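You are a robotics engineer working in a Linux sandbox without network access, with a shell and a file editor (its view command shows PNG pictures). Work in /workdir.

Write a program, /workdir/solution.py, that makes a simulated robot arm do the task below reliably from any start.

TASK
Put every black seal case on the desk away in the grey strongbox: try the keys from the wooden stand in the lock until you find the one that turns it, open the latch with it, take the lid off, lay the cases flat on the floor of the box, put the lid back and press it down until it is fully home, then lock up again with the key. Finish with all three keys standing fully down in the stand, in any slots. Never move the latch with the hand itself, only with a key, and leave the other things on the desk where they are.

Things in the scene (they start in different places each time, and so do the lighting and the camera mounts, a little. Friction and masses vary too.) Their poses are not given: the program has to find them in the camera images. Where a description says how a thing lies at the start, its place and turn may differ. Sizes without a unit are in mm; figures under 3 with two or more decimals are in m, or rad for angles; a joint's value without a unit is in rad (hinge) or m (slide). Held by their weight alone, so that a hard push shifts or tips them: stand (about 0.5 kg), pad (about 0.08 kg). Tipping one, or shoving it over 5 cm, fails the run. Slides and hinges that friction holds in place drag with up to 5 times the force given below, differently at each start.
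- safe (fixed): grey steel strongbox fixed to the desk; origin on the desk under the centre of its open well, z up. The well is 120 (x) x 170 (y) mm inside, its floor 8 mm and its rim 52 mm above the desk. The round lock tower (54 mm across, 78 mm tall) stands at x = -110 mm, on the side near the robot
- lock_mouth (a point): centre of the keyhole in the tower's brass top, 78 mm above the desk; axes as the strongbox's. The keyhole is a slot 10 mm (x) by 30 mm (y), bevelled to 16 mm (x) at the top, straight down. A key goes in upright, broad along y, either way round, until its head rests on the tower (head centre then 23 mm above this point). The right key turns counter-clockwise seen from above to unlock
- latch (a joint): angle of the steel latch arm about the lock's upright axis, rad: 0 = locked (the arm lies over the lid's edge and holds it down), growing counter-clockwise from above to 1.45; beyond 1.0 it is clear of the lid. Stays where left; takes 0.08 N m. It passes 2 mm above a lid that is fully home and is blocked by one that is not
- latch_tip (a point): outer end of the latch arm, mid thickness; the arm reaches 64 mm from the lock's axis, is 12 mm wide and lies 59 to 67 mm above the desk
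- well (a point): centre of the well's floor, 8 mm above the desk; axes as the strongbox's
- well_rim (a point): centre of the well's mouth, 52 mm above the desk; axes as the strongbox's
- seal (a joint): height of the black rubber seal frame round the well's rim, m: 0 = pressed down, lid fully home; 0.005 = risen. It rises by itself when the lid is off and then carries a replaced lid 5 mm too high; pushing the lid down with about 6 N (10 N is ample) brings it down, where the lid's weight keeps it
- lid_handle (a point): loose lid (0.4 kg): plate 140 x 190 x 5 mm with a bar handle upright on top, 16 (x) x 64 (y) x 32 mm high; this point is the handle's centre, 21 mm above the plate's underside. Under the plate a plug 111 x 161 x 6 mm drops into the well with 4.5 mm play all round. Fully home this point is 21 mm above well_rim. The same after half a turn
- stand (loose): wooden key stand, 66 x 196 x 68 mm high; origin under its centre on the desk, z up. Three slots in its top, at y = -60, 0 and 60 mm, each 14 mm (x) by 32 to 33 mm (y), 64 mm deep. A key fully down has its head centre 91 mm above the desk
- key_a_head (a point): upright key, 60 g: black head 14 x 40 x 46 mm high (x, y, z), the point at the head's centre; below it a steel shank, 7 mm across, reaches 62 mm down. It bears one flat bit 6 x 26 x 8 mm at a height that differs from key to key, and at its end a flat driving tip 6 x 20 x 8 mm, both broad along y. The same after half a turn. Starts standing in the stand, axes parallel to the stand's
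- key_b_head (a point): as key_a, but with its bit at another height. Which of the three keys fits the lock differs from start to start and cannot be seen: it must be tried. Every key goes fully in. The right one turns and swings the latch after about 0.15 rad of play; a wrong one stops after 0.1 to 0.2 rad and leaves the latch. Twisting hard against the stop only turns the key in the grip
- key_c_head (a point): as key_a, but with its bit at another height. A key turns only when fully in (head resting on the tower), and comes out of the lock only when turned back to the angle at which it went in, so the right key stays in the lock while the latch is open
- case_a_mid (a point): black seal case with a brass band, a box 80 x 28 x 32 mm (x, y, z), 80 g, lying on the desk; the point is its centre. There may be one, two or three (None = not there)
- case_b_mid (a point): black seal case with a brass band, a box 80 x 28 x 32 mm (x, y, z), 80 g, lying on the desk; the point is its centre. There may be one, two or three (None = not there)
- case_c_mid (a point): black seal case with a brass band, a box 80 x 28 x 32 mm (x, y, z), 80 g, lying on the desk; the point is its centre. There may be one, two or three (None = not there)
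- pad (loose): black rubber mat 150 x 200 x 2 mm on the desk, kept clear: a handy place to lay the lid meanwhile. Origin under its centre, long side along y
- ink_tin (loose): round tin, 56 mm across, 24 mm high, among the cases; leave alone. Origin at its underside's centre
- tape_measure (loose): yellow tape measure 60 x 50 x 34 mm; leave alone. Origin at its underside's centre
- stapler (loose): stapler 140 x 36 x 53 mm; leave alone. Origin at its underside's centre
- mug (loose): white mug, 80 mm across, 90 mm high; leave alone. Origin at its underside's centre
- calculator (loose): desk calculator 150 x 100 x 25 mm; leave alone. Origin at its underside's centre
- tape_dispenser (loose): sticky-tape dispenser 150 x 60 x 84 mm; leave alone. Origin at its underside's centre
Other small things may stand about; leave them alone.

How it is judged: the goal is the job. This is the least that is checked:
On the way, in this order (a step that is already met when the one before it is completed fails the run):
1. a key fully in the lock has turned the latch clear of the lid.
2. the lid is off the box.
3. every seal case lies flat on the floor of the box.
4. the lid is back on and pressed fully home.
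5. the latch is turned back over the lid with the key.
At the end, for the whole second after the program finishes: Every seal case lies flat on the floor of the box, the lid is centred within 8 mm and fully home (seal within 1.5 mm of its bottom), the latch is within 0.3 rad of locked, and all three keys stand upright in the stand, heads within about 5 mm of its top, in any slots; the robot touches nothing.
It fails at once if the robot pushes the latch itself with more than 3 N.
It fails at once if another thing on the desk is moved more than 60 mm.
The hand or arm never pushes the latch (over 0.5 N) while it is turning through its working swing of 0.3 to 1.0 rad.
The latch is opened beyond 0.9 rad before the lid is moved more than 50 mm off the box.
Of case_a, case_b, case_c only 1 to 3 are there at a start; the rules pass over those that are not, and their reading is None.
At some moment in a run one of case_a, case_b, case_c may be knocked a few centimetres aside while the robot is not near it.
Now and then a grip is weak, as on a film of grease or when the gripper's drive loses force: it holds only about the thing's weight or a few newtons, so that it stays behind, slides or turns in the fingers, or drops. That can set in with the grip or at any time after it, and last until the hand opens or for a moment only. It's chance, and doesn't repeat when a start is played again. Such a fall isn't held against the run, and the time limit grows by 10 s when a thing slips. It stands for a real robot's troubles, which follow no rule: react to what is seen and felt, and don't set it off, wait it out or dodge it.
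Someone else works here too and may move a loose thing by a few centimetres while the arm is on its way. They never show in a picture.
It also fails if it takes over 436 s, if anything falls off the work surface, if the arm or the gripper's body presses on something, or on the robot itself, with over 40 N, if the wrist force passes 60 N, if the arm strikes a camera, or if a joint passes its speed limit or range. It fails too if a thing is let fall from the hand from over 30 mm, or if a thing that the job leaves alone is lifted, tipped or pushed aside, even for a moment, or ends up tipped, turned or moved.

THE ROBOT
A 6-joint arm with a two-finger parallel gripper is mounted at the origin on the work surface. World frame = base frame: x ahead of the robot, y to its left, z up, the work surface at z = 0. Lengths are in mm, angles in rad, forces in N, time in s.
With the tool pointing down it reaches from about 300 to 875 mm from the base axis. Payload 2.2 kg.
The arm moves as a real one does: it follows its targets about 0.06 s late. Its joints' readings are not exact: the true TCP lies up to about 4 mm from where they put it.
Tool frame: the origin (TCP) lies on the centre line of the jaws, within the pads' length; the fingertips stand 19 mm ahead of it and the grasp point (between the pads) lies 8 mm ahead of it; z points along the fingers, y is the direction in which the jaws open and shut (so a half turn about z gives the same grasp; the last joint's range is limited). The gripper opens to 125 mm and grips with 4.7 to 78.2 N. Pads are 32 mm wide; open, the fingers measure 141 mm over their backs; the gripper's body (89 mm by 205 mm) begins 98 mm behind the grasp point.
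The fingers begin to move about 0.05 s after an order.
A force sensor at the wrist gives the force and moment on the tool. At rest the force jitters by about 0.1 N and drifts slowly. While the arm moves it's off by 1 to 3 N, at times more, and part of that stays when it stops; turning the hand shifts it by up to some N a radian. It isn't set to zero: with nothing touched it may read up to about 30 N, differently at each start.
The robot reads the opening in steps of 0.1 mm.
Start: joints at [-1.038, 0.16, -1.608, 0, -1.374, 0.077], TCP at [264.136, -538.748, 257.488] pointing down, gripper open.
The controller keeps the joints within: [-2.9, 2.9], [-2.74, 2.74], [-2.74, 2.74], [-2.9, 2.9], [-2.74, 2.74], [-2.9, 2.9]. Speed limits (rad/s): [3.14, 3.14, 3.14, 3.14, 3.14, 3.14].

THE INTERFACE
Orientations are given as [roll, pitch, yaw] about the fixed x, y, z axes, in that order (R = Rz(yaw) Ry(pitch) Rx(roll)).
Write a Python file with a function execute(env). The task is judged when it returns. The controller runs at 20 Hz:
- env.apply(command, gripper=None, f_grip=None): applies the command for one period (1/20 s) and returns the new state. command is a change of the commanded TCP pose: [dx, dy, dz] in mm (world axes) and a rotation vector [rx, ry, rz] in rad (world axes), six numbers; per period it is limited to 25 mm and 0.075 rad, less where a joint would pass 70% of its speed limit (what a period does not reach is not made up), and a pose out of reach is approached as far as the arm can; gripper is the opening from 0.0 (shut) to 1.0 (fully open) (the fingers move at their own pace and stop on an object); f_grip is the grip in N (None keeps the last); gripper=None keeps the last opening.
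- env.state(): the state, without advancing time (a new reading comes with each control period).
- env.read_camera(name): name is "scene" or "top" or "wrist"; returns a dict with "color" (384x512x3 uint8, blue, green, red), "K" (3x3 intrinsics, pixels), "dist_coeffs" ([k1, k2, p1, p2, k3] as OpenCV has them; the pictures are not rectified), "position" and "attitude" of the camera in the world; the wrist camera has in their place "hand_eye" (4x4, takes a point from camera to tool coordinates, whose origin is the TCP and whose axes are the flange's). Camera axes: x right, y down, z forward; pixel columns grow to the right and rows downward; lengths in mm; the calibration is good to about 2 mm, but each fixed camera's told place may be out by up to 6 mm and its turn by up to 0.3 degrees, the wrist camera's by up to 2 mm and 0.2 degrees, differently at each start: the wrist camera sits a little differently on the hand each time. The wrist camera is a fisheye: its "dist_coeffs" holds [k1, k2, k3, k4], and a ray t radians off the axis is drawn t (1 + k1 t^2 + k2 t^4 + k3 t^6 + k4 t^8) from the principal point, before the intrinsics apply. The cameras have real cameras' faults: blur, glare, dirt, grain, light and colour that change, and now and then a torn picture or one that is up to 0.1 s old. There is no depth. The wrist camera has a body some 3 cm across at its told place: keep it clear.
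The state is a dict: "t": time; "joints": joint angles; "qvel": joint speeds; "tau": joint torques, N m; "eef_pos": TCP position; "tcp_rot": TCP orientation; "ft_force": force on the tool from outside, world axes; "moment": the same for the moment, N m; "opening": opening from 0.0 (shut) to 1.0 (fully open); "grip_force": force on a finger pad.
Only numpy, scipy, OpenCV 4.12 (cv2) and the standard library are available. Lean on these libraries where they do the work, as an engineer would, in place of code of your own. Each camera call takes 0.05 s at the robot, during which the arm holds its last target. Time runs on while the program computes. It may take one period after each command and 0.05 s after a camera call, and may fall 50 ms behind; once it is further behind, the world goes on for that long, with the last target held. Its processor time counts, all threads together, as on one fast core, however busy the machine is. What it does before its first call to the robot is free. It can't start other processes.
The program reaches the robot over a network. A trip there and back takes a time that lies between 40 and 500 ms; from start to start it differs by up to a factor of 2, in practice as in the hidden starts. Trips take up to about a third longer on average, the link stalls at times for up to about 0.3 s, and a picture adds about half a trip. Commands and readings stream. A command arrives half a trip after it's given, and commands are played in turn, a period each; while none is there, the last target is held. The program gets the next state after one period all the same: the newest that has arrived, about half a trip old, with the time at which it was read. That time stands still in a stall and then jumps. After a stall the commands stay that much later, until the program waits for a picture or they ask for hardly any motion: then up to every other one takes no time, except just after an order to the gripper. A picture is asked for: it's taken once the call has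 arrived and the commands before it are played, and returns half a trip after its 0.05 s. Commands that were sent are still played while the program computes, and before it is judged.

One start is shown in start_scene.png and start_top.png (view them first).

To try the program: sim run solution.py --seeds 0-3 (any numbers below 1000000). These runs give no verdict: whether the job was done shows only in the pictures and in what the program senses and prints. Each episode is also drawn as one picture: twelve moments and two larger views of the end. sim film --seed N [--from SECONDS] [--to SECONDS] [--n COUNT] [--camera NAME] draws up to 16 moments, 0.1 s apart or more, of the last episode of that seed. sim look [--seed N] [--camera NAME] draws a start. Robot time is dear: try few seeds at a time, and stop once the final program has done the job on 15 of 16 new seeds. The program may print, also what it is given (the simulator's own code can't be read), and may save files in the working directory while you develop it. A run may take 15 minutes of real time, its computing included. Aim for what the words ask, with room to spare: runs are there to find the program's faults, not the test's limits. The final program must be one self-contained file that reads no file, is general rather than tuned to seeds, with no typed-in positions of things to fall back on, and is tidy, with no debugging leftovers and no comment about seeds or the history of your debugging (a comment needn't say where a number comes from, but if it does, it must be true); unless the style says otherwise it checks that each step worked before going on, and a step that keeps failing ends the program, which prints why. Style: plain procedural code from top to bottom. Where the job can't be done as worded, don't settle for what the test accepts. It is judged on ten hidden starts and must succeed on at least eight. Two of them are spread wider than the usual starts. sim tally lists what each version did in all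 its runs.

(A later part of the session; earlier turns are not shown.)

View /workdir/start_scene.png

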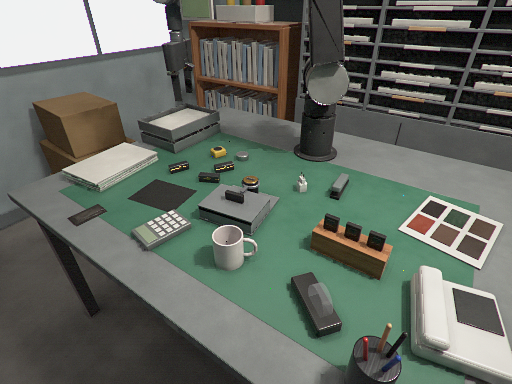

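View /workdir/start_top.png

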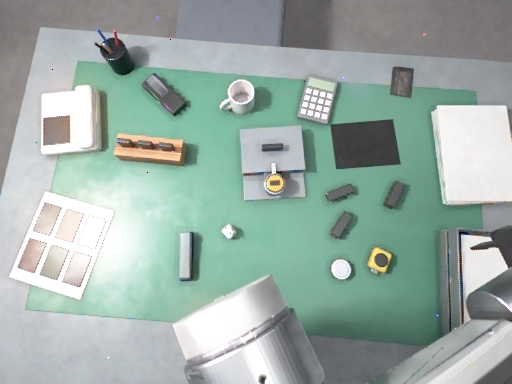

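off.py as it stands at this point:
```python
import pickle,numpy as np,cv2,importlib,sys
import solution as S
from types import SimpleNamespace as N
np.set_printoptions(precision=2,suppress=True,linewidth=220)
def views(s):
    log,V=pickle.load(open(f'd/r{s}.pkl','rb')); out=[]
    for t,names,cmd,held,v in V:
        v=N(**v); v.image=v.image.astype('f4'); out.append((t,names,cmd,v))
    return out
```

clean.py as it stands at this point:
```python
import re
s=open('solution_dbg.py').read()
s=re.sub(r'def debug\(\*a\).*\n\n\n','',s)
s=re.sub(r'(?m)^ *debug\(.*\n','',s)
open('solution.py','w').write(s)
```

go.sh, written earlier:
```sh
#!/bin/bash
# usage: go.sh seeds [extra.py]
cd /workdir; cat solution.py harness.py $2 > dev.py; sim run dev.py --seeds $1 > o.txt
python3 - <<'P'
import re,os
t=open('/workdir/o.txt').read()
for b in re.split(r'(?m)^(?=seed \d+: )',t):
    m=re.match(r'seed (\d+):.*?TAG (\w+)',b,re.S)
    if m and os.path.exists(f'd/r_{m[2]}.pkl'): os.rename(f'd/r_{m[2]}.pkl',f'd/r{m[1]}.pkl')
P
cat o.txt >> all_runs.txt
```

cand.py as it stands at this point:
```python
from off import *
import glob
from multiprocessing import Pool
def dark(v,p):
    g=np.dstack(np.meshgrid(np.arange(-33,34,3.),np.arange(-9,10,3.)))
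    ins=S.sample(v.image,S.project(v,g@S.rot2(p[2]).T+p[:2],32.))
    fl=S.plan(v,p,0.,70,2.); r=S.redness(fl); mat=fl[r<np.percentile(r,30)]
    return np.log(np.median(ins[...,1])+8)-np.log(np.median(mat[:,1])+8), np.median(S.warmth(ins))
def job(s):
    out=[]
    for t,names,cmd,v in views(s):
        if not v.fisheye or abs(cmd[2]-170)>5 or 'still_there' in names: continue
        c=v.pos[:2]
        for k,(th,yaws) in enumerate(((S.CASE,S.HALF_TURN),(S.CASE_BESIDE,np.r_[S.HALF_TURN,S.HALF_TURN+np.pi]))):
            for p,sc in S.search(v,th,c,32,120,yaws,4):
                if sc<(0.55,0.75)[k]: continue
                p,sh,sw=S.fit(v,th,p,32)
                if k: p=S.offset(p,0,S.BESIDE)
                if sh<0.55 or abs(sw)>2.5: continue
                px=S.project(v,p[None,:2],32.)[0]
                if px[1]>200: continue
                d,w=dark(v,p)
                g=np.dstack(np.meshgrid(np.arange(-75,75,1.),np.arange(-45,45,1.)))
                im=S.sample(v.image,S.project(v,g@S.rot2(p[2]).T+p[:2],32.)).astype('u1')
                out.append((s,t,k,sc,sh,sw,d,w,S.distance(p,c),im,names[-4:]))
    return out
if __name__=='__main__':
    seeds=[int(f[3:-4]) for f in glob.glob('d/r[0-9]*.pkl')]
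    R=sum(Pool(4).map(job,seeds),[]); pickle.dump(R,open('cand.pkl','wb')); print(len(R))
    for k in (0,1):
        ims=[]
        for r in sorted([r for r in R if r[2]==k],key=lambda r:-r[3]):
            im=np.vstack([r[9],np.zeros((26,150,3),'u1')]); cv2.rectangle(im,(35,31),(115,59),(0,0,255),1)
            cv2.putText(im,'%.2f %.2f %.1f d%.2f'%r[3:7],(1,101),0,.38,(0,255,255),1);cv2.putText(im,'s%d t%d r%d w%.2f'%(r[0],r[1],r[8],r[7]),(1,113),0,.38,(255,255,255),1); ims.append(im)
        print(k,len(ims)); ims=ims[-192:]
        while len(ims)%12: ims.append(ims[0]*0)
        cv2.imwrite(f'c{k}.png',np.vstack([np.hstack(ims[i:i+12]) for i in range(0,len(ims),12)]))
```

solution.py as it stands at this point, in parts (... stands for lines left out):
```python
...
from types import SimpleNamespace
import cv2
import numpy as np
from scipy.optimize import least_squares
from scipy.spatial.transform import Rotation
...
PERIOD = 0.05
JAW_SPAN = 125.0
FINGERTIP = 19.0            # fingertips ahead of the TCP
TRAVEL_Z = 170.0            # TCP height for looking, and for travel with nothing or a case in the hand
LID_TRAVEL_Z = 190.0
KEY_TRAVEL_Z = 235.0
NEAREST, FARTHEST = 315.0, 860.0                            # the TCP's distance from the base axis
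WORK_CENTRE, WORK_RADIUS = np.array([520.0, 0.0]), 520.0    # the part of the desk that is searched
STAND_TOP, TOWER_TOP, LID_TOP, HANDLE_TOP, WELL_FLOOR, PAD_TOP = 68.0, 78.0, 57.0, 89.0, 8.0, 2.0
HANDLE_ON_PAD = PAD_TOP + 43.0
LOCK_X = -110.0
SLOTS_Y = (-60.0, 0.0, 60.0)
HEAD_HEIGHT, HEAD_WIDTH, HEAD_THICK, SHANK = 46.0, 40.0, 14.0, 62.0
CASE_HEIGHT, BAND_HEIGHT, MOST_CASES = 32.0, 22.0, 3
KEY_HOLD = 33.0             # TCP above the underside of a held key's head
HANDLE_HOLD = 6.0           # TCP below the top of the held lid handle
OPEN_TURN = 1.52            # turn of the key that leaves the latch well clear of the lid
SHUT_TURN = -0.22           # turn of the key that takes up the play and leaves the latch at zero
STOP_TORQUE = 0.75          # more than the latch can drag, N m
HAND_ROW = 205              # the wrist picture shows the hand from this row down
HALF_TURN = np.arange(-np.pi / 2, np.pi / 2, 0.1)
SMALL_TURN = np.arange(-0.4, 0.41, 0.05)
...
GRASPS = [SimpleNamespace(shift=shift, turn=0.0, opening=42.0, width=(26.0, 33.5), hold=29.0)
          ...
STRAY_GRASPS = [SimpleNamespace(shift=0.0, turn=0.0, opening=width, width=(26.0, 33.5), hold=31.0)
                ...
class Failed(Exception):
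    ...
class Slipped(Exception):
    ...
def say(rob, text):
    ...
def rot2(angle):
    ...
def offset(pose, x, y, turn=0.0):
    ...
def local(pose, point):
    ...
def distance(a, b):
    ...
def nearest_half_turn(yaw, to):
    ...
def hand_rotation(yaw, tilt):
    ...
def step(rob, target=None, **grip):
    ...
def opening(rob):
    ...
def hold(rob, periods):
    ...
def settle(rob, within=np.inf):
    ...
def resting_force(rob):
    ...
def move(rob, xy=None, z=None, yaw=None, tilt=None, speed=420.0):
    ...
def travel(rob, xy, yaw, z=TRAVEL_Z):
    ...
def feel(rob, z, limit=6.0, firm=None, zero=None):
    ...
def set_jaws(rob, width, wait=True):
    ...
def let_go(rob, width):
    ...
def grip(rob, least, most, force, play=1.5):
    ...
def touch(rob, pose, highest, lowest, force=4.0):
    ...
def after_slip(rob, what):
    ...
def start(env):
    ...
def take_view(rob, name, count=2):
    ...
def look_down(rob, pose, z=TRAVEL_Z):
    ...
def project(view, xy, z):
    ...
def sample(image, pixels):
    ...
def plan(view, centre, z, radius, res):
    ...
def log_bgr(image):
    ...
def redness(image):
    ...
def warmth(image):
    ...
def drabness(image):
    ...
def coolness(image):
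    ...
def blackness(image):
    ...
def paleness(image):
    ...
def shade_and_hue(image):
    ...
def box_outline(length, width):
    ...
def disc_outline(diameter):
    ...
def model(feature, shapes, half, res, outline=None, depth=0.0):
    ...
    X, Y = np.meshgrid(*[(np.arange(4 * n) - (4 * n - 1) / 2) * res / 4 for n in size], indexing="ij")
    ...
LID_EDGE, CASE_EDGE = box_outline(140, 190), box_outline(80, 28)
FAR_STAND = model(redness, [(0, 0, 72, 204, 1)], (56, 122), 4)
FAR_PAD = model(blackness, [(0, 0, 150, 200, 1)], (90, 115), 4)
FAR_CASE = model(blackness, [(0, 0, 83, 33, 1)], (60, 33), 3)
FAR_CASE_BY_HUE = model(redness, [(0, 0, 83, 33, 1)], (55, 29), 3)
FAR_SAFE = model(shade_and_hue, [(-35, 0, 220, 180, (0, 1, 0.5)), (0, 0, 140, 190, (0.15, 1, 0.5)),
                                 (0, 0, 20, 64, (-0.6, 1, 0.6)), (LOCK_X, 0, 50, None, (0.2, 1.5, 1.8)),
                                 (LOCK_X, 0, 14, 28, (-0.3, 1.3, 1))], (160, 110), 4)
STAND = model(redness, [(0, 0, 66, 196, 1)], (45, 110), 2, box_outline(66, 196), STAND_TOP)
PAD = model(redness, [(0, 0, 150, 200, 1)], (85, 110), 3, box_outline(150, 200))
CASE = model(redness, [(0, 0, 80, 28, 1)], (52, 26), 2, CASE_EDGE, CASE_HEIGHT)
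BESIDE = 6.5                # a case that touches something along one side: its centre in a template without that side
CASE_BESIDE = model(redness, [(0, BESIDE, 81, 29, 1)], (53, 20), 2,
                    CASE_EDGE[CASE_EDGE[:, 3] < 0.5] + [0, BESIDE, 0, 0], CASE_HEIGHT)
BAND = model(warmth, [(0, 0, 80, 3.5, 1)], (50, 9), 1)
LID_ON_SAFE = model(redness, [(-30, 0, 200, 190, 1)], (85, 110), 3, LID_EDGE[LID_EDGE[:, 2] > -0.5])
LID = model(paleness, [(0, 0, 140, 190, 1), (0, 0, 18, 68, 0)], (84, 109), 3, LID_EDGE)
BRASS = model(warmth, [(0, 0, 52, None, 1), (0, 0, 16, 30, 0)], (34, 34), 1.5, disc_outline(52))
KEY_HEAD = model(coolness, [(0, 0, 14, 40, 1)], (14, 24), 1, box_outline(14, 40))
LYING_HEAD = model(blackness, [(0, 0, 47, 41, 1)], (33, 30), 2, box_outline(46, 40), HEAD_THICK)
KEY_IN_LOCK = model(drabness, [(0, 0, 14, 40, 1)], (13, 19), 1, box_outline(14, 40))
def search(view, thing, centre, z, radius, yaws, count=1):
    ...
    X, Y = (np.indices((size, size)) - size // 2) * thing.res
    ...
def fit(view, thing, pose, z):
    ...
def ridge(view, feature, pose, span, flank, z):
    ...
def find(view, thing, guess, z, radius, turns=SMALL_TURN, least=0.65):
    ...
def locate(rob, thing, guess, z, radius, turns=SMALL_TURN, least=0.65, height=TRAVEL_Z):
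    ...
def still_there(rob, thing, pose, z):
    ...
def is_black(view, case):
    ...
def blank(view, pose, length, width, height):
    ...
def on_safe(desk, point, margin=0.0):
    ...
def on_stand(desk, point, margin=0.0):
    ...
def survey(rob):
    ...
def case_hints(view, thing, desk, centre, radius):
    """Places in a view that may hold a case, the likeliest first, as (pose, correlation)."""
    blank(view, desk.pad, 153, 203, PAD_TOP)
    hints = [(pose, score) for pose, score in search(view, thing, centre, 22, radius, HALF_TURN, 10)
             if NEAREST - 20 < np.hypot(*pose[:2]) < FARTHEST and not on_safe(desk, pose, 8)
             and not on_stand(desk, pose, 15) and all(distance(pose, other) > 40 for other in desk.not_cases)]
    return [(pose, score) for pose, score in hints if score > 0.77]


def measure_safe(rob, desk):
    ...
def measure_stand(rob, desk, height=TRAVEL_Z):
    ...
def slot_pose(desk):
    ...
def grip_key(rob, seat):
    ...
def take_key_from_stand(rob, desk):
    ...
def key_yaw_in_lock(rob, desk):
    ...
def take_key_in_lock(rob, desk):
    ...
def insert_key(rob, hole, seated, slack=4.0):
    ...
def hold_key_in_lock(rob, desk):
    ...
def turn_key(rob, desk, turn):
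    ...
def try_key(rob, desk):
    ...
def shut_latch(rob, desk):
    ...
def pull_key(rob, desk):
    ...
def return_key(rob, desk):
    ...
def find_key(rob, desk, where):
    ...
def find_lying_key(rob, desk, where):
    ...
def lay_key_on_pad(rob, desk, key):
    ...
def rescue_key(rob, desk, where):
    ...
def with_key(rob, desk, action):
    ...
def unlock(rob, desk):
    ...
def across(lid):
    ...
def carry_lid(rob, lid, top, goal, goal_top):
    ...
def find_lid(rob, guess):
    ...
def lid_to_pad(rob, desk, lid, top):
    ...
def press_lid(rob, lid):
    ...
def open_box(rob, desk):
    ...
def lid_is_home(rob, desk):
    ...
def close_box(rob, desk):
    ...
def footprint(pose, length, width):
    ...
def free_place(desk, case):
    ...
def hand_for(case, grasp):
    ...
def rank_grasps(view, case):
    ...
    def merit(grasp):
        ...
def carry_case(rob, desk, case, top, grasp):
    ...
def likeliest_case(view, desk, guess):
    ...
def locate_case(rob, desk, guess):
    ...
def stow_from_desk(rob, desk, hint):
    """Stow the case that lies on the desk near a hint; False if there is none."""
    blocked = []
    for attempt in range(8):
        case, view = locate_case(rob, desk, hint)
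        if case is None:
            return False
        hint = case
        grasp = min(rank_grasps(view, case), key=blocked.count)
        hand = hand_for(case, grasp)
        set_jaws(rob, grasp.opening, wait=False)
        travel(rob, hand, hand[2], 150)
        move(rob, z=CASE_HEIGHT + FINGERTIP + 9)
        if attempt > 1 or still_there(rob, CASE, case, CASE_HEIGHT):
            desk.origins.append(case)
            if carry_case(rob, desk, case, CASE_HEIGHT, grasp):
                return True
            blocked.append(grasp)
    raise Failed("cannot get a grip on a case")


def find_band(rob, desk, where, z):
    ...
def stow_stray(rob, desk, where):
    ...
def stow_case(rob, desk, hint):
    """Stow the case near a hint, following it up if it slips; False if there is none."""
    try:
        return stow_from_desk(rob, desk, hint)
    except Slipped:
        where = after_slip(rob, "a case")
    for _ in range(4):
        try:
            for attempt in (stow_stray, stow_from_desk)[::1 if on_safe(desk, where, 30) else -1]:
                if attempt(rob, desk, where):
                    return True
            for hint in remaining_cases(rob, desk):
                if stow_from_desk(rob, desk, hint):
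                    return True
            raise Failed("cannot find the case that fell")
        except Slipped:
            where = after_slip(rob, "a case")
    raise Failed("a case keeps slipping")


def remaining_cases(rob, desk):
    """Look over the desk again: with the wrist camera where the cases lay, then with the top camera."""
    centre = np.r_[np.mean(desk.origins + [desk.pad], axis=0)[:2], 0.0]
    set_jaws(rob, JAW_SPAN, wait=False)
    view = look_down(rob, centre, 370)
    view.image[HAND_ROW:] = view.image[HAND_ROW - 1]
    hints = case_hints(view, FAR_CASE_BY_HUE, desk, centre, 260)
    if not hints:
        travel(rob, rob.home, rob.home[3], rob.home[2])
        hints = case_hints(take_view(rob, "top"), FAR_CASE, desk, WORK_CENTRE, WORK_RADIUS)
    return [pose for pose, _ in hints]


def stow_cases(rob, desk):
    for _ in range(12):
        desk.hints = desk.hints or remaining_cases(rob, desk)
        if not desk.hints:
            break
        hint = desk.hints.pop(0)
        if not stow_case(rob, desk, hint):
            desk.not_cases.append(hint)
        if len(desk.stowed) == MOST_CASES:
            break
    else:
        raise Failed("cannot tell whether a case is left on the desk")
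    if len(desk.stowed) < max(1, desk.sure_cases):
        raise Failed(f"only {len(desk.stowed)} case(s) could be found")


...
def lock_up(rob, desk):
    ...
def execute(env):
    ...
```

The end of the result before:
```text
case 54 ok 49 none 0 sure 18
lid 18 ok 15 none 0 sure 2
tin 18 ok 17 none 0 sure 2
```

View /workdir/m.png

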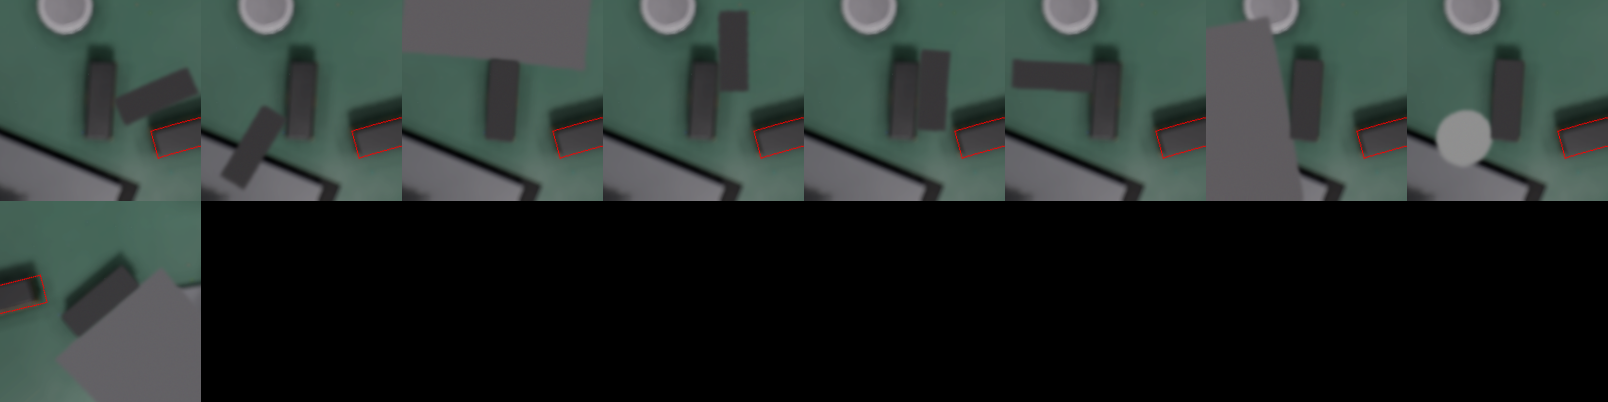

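```bash
cd /workdir && cat > hint.py <<'P'
from off import *
import glob,copy
from multiprocessing import Pool
def job(s):
    V=views(s); out=[]
    v=V[0][3]
    (safe,a),=S.search(v,S.FAR_SAFE,S.WORK_CENTRE,65,330,S.HALF_TURN);(stand,b),=S.search(v,S.FAR_STAND,S.WORK_CENTRE,50,520,S.HALF_TURN);(pad,c),=S.search(v,S.FAR_PAD,S.WORK_CENTRE,2,520,S.HALF_TURN)
    desk=N(safe=safe,stand=stand,pad=pad)
    for t,names,cmd,v in V:
        if v.fisheye and 'remaining_cases' not in names: continue
        if v.fisheye: v.image[205:]=v.image[204]; th,c,r=S.FAR_CASE_BY_HUE,v.pos,260
        else: th,c,r=S.FAR_CASE,S.WORK_CENTRE,520
        raw=copy.deepcopy(v)
        S.blank(v,pad,153,203,2.)
        for p,sc in S.search(v,th,c,22,r,S.HALF_TURN,10):
            if sc<.58 or not(295<np.hypot(*p[:2])<860) or S.on_safe(desk,p,8) or S.on_stand(desk,p,15): continue
            g=np.dstack(np.meshgrid(np.arange(-75,75,1.),np.arange(-45,45,1.)))
            im=S.sample(raw.image,S.project(v,g@S.rot2(p[2]).T+p[:2],22.)).astype('u1')
            out.append((s,t,v.fisheye,sc,S.is_black(v,p),im))
    return out
if __name__=='__main__':
    R=sum(Pool(4).map(job,[int(f[3:-4]) for f in glob.glob('d/r[0-9]*.pkl')]),[]); ims=[]
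    print(len(R))
    for r in sorted([r for r in R if r[2] or r[3]>.68],key=lambda r:(-r[2],-r[3])):
        im=np.vstack([r[5],np.zeros((14,150,3),'u1')])
        cv2.putText(im,'%s %.2f %s s%d t%d'%('TW'[r[2]],r[3],'BLACK'*int(r[4]),r[0],r[1]),(1,101),0,.38,(0,255,255),1); ims.append(im)
    while len(ims)%12: ims.append(ims[0]*0)
    cv2.imwrite('m.png',np.vstack([np.hstack(ims[i:i+12]) for i in range(0,len(ims),12)]))
P
python3 hint.py
```

View /workdir/m.png

```text
165
```

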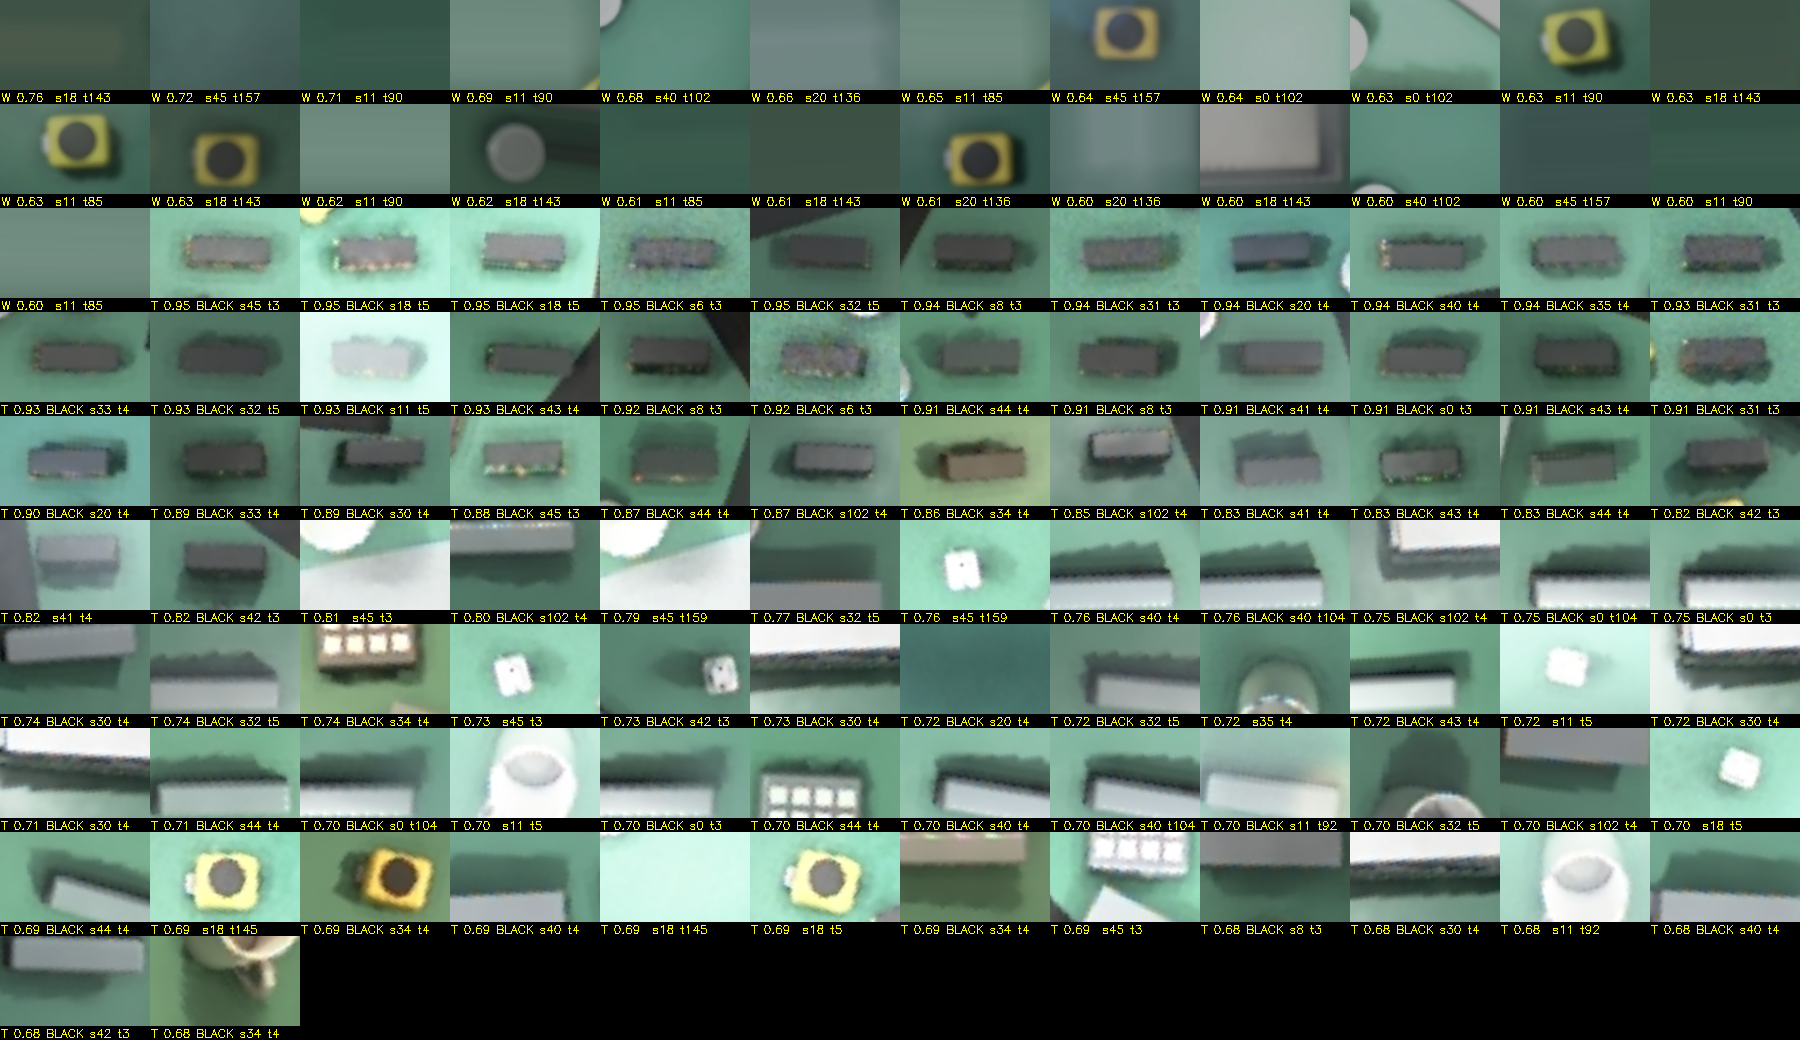

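```bash
cd /workdir && python3 - <<'P'
exec(open('ed.py').read())
rep('''    return [(pose, score) for pose, score in hints if score > 0.77]
''','''    return [(pose, score) for pose, score in hints
            if score > 0.77 or view.fisheye and score > 0.55 and is_black(view, pose)]
''')
rep("move(rob, z=CASE_HEIGHT + FINGERTIP + 9)","move(rob, z=LID_TOP + FINGERTIP + 3)")
rep('''            desk.not_cases.append(hint)
''','''            desk.not_cases.append(hint)
        elif distance(desk.origins[-1], hint) > 60:     # that may have been a neighbour
            desk.hints.append(hint)
''')
rep('''def stow_cases(rob, desk):
    for _ in range(12):''','''def stow_cases(rob, desk):
    for _ in range(14):''')
save()
P
python3 clean.py; ./go.sh 102,104-106; grep -v "^ *\(find\|insert\|grip\|still\|turned\|stop \|eye\|key in\)" o.txt
```

```text
seed 102: ran (185.25 s, 0.78 s of it while the program computed)
  peaks (forces smoothed over 0.04 s; joint_speed as a share of its limit): {'wrist_N': 25.39, 'joint_speed': 0.56}; upsets: ['case_b was moved 26 mm at 6.4 s', 'case_c knocked at 11.6 s']
  printed:
             lag 0.39 [ 264.12 -538.69  262.44   -1.12    0.  ]
             survey [552.    24.    -0.07] 0.74 [496.   296.     0.03] 0.92 [ 616.   -300.     -0.17] 0.94
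             hints [ 286.   -309.      0.87] [ 487.   -243.      0.85] [313.  252.    0.8] [ 499.   -519.      0.75]
      35.4 s  the key slipped
             touch 1. 124.62
      54.5 s  unlocked with the key from slot 1
             touch 1. 89.75
             lid down -0.04
      75.9 s  the lid is off
             case [ 257.65 -306.41   -0.52] 0.95 0.91 -0.47 0.
             case [ 256.97 -306.27   -0.52] 0.95 0.99 -0.65 0.
             merits [6.   5.4  5.4  4.8  4.8  4.15 4.15 4.5 ]
             case down -0.01
             case [ 503.89 -234.71   -0.01] 0.71 0.73 -0.41 0.
             touch 1. 32.78
             merits [ 0.    0.35 -0.6   4.8  -1.2  -1.85 -1.85 -1.5 ]
             case down -0.21
             hints [ 489.28 -341.51    0.63] [ 237.28 -251.51    0.62] [ 201.28 -251.51    0.6 ] [297.28 -77.51   0.56]
             hints [ 499.   -519.      0.75] [ 601.  -510.     0.7] [697.   411.     0.68] [ 550.   -516.      0.67]
     132.0 s  2 case(s) stowed
             lid down -0.42
             lid [-0.72  0.1   0.  ]
             touch 1. 89.75
     158.5 s  the lid is home
     183.7 s  locked, and the key is back in the stand
    TAG 64fa8789
seed 104: ran (130.17 s, 0.68 s of it while the program computed)
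  peaks (forces smoothed over 0.04 s; joint_speed as a share of its limit): {'wrist_N': 23.6, 'joint_speed': 0.53}; upsets: ['case_a knocked at 31.8 s']
  printed:
             lag 0.31 [ 264.13 -538.69  262.43   -1.12    0.  ]
             survey [572.    28.    -0.17] 0.79 [428.   320.     0.33] 0.88 [ 512.   -304.     -0.17] 0.93
             hints [ 460.   -126.      0.94] [ 505.   -519.      0.73] [ 607.   -510.      0.72] [622.  132.    0.7]
      36.3 s  unlocked with the key from slot 1
             touch 1. 89.78
             lid down -0.2
      55.6 s  the lid is off
             case [409.44 -90.97   0.07] 0.95 0.87 0.54 0.
             case [406.82 -90.16   0.08] 0.95 0.77 0.18 0.
             merits [6.   5.4  5.4  4.8  4.8  4.15 4.15 4.5 ]
             case down -0.
             hints [ 350.47 -352.24    0.69] [335.47 -58.24   0.64] [ 338.47 -421.24    0.57] [ 383.47 -382.24    0.53]
             hints [ 505.   -519.      0.73] [ 607.   -510.      0.72] [757.   222.     0.66] [ 571.   -513.      0.64]
      83.1 s  1 case(s) stowed
             lid down -0.26
             lid [-0.3  -0.97  0.  ]
             touch 1. 89.78
     106.9 s  the lid is home
     128.7 s  locked, and the key is back in the stand
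    TAG 29a2d522
seed 105: ran (243.17 s, 0.57 s of it while the program computed)
  peaks (forces smoothed over 0.04 s; joint_speed as a share of its limit): {'wrist_N': 24.01, 'joint_speed': 0.53}; upsets: ['case_a was moved 29 mm at 7.1 s', 'case_b knocked at 31.1 s']
  printed:
             lag 0.41 [ 264.13 -538.69  262.45   -1.12    0.  ]
             survey [572.    52.    -0.07] 0.62 [488.   404.    -0.17] 0.93 [ 540.   -296.      0.13] 0.97
             hints [ 394.   -288.      0.92] [ 466.   -147.      0.89] [ 370.   -195.      0.86] [316.    99.     0.75]
      39.7 s  the key from slot 1 does not fit
      70.7 s  the key from slot 2 does not fit
     107.9 s  unlocked with the key from slot 3
             touch 1. 89.77
             lid down -0.17
     130.6 s  the lid is off
             case [ 389.96 -296.78    0.41] 0.94 0.99 -0.35 0.
             merits [6.   5.4  5.4  4.8  4.8  4.15 4.15 4.5 ]
             case down -0.04
             case [ 481.58 -132.21   -0.73] 0.96 0.81 0.02 0.
             merits [6.   5.4  5.4  4.8  4.8  4.15 4.15 4.5 ]
             case down -0.11
             case [ 322.84 -187.46   -1.34] 0.91 0.91 -0.1 0.
             case [ 322.51 -186.54   -1.33] 0.93 0.84 0.22 0.
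             merits [ 6.    5.4   5.4   4.8   4.8   4.15 -1.85 -0.42]
             case down 0.15
     187.7 s  3 case(s) stowed
             lid down -0.27
             lid [-0.24 -1.44  0.  ]
             touch 1. 89.78
     214.9 s  the lid is home
     241.6 s  locked, and the key is back in the stand
    TAG 63db52b7
seed 106: ran (192.69 s, 0.67 s of it while the program computed)
  peaks (forces smoothed over 0.04 s; joint_speed as a share of its limit): {'wrist_N': 22.62, 'joint_speed': 0.53}; upsets: ['case_a knocked at 48.1 s']
  printed:
             lag 0.33 [ 264.12 -538.7   262.44   -1.12    0.  ]
             survey [580.   -36.    -0.07] 0.76 [600.   212.    -0.37] 0.94 [ 600.   -340.      0.03] 0.96
             hints [ 484.   -249.      0.96] [ 403.   -210.      0.94] [ 382.   -327.      0.92] [310.   234.     0.72]
      33.8 s  the key from slot 1 does not fit
      65.2 s  unlocked with the key from slot 2
             touch 1. 89.78
             lid down -0.08
      84.8 s  the lid is off
             case [ 439.35 -304.69    0.59] 0.89 0.69 0.18 0.
             case [ 439.22 -304.6     0.62] 0.88 0.79 0.52 0.
             merits [ 0.    0.77 -0.6   4.8  -1.2  -1.85 -1.85 -1.5 ]
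             case down -0.21
             case [ 402.   -203.11    0.82] 0.97 0.96 -0.58 0.
             merits [6.   5.4  5.4  4.8  4.8  4.15 4.15 4.5 ]
     113.4 s  the grip is weak; gripping again
             case down 0.24
             case [ 485.67 -241.21    1.52] 0.97 0.99 -0.72 0.
             merits [6.   5.4  5.4  4.8  4.8  4.15 4.15 4.5 ]
             case down 0.03
     143.9 s  3 case(s) stowed
             lid down -0.41
             lid [-1.08 -1.12 -0.  ]
             touch 1. 89.78
     168.3 s  the lid is home
     191.2 s  locked, and the key is back in the stand
    TAG 833cb42e
seed 102 drawn, picture: /workdir/pics/film_71_102.png
seed 104 drawn, picture: /workdir/pics/film_71_104.png
seed 105 drawn, picture: /workdir/pics/film_71_105.png
seed 106 drawn, picture: /workdir/pics/film_71_106.png
4 run
```

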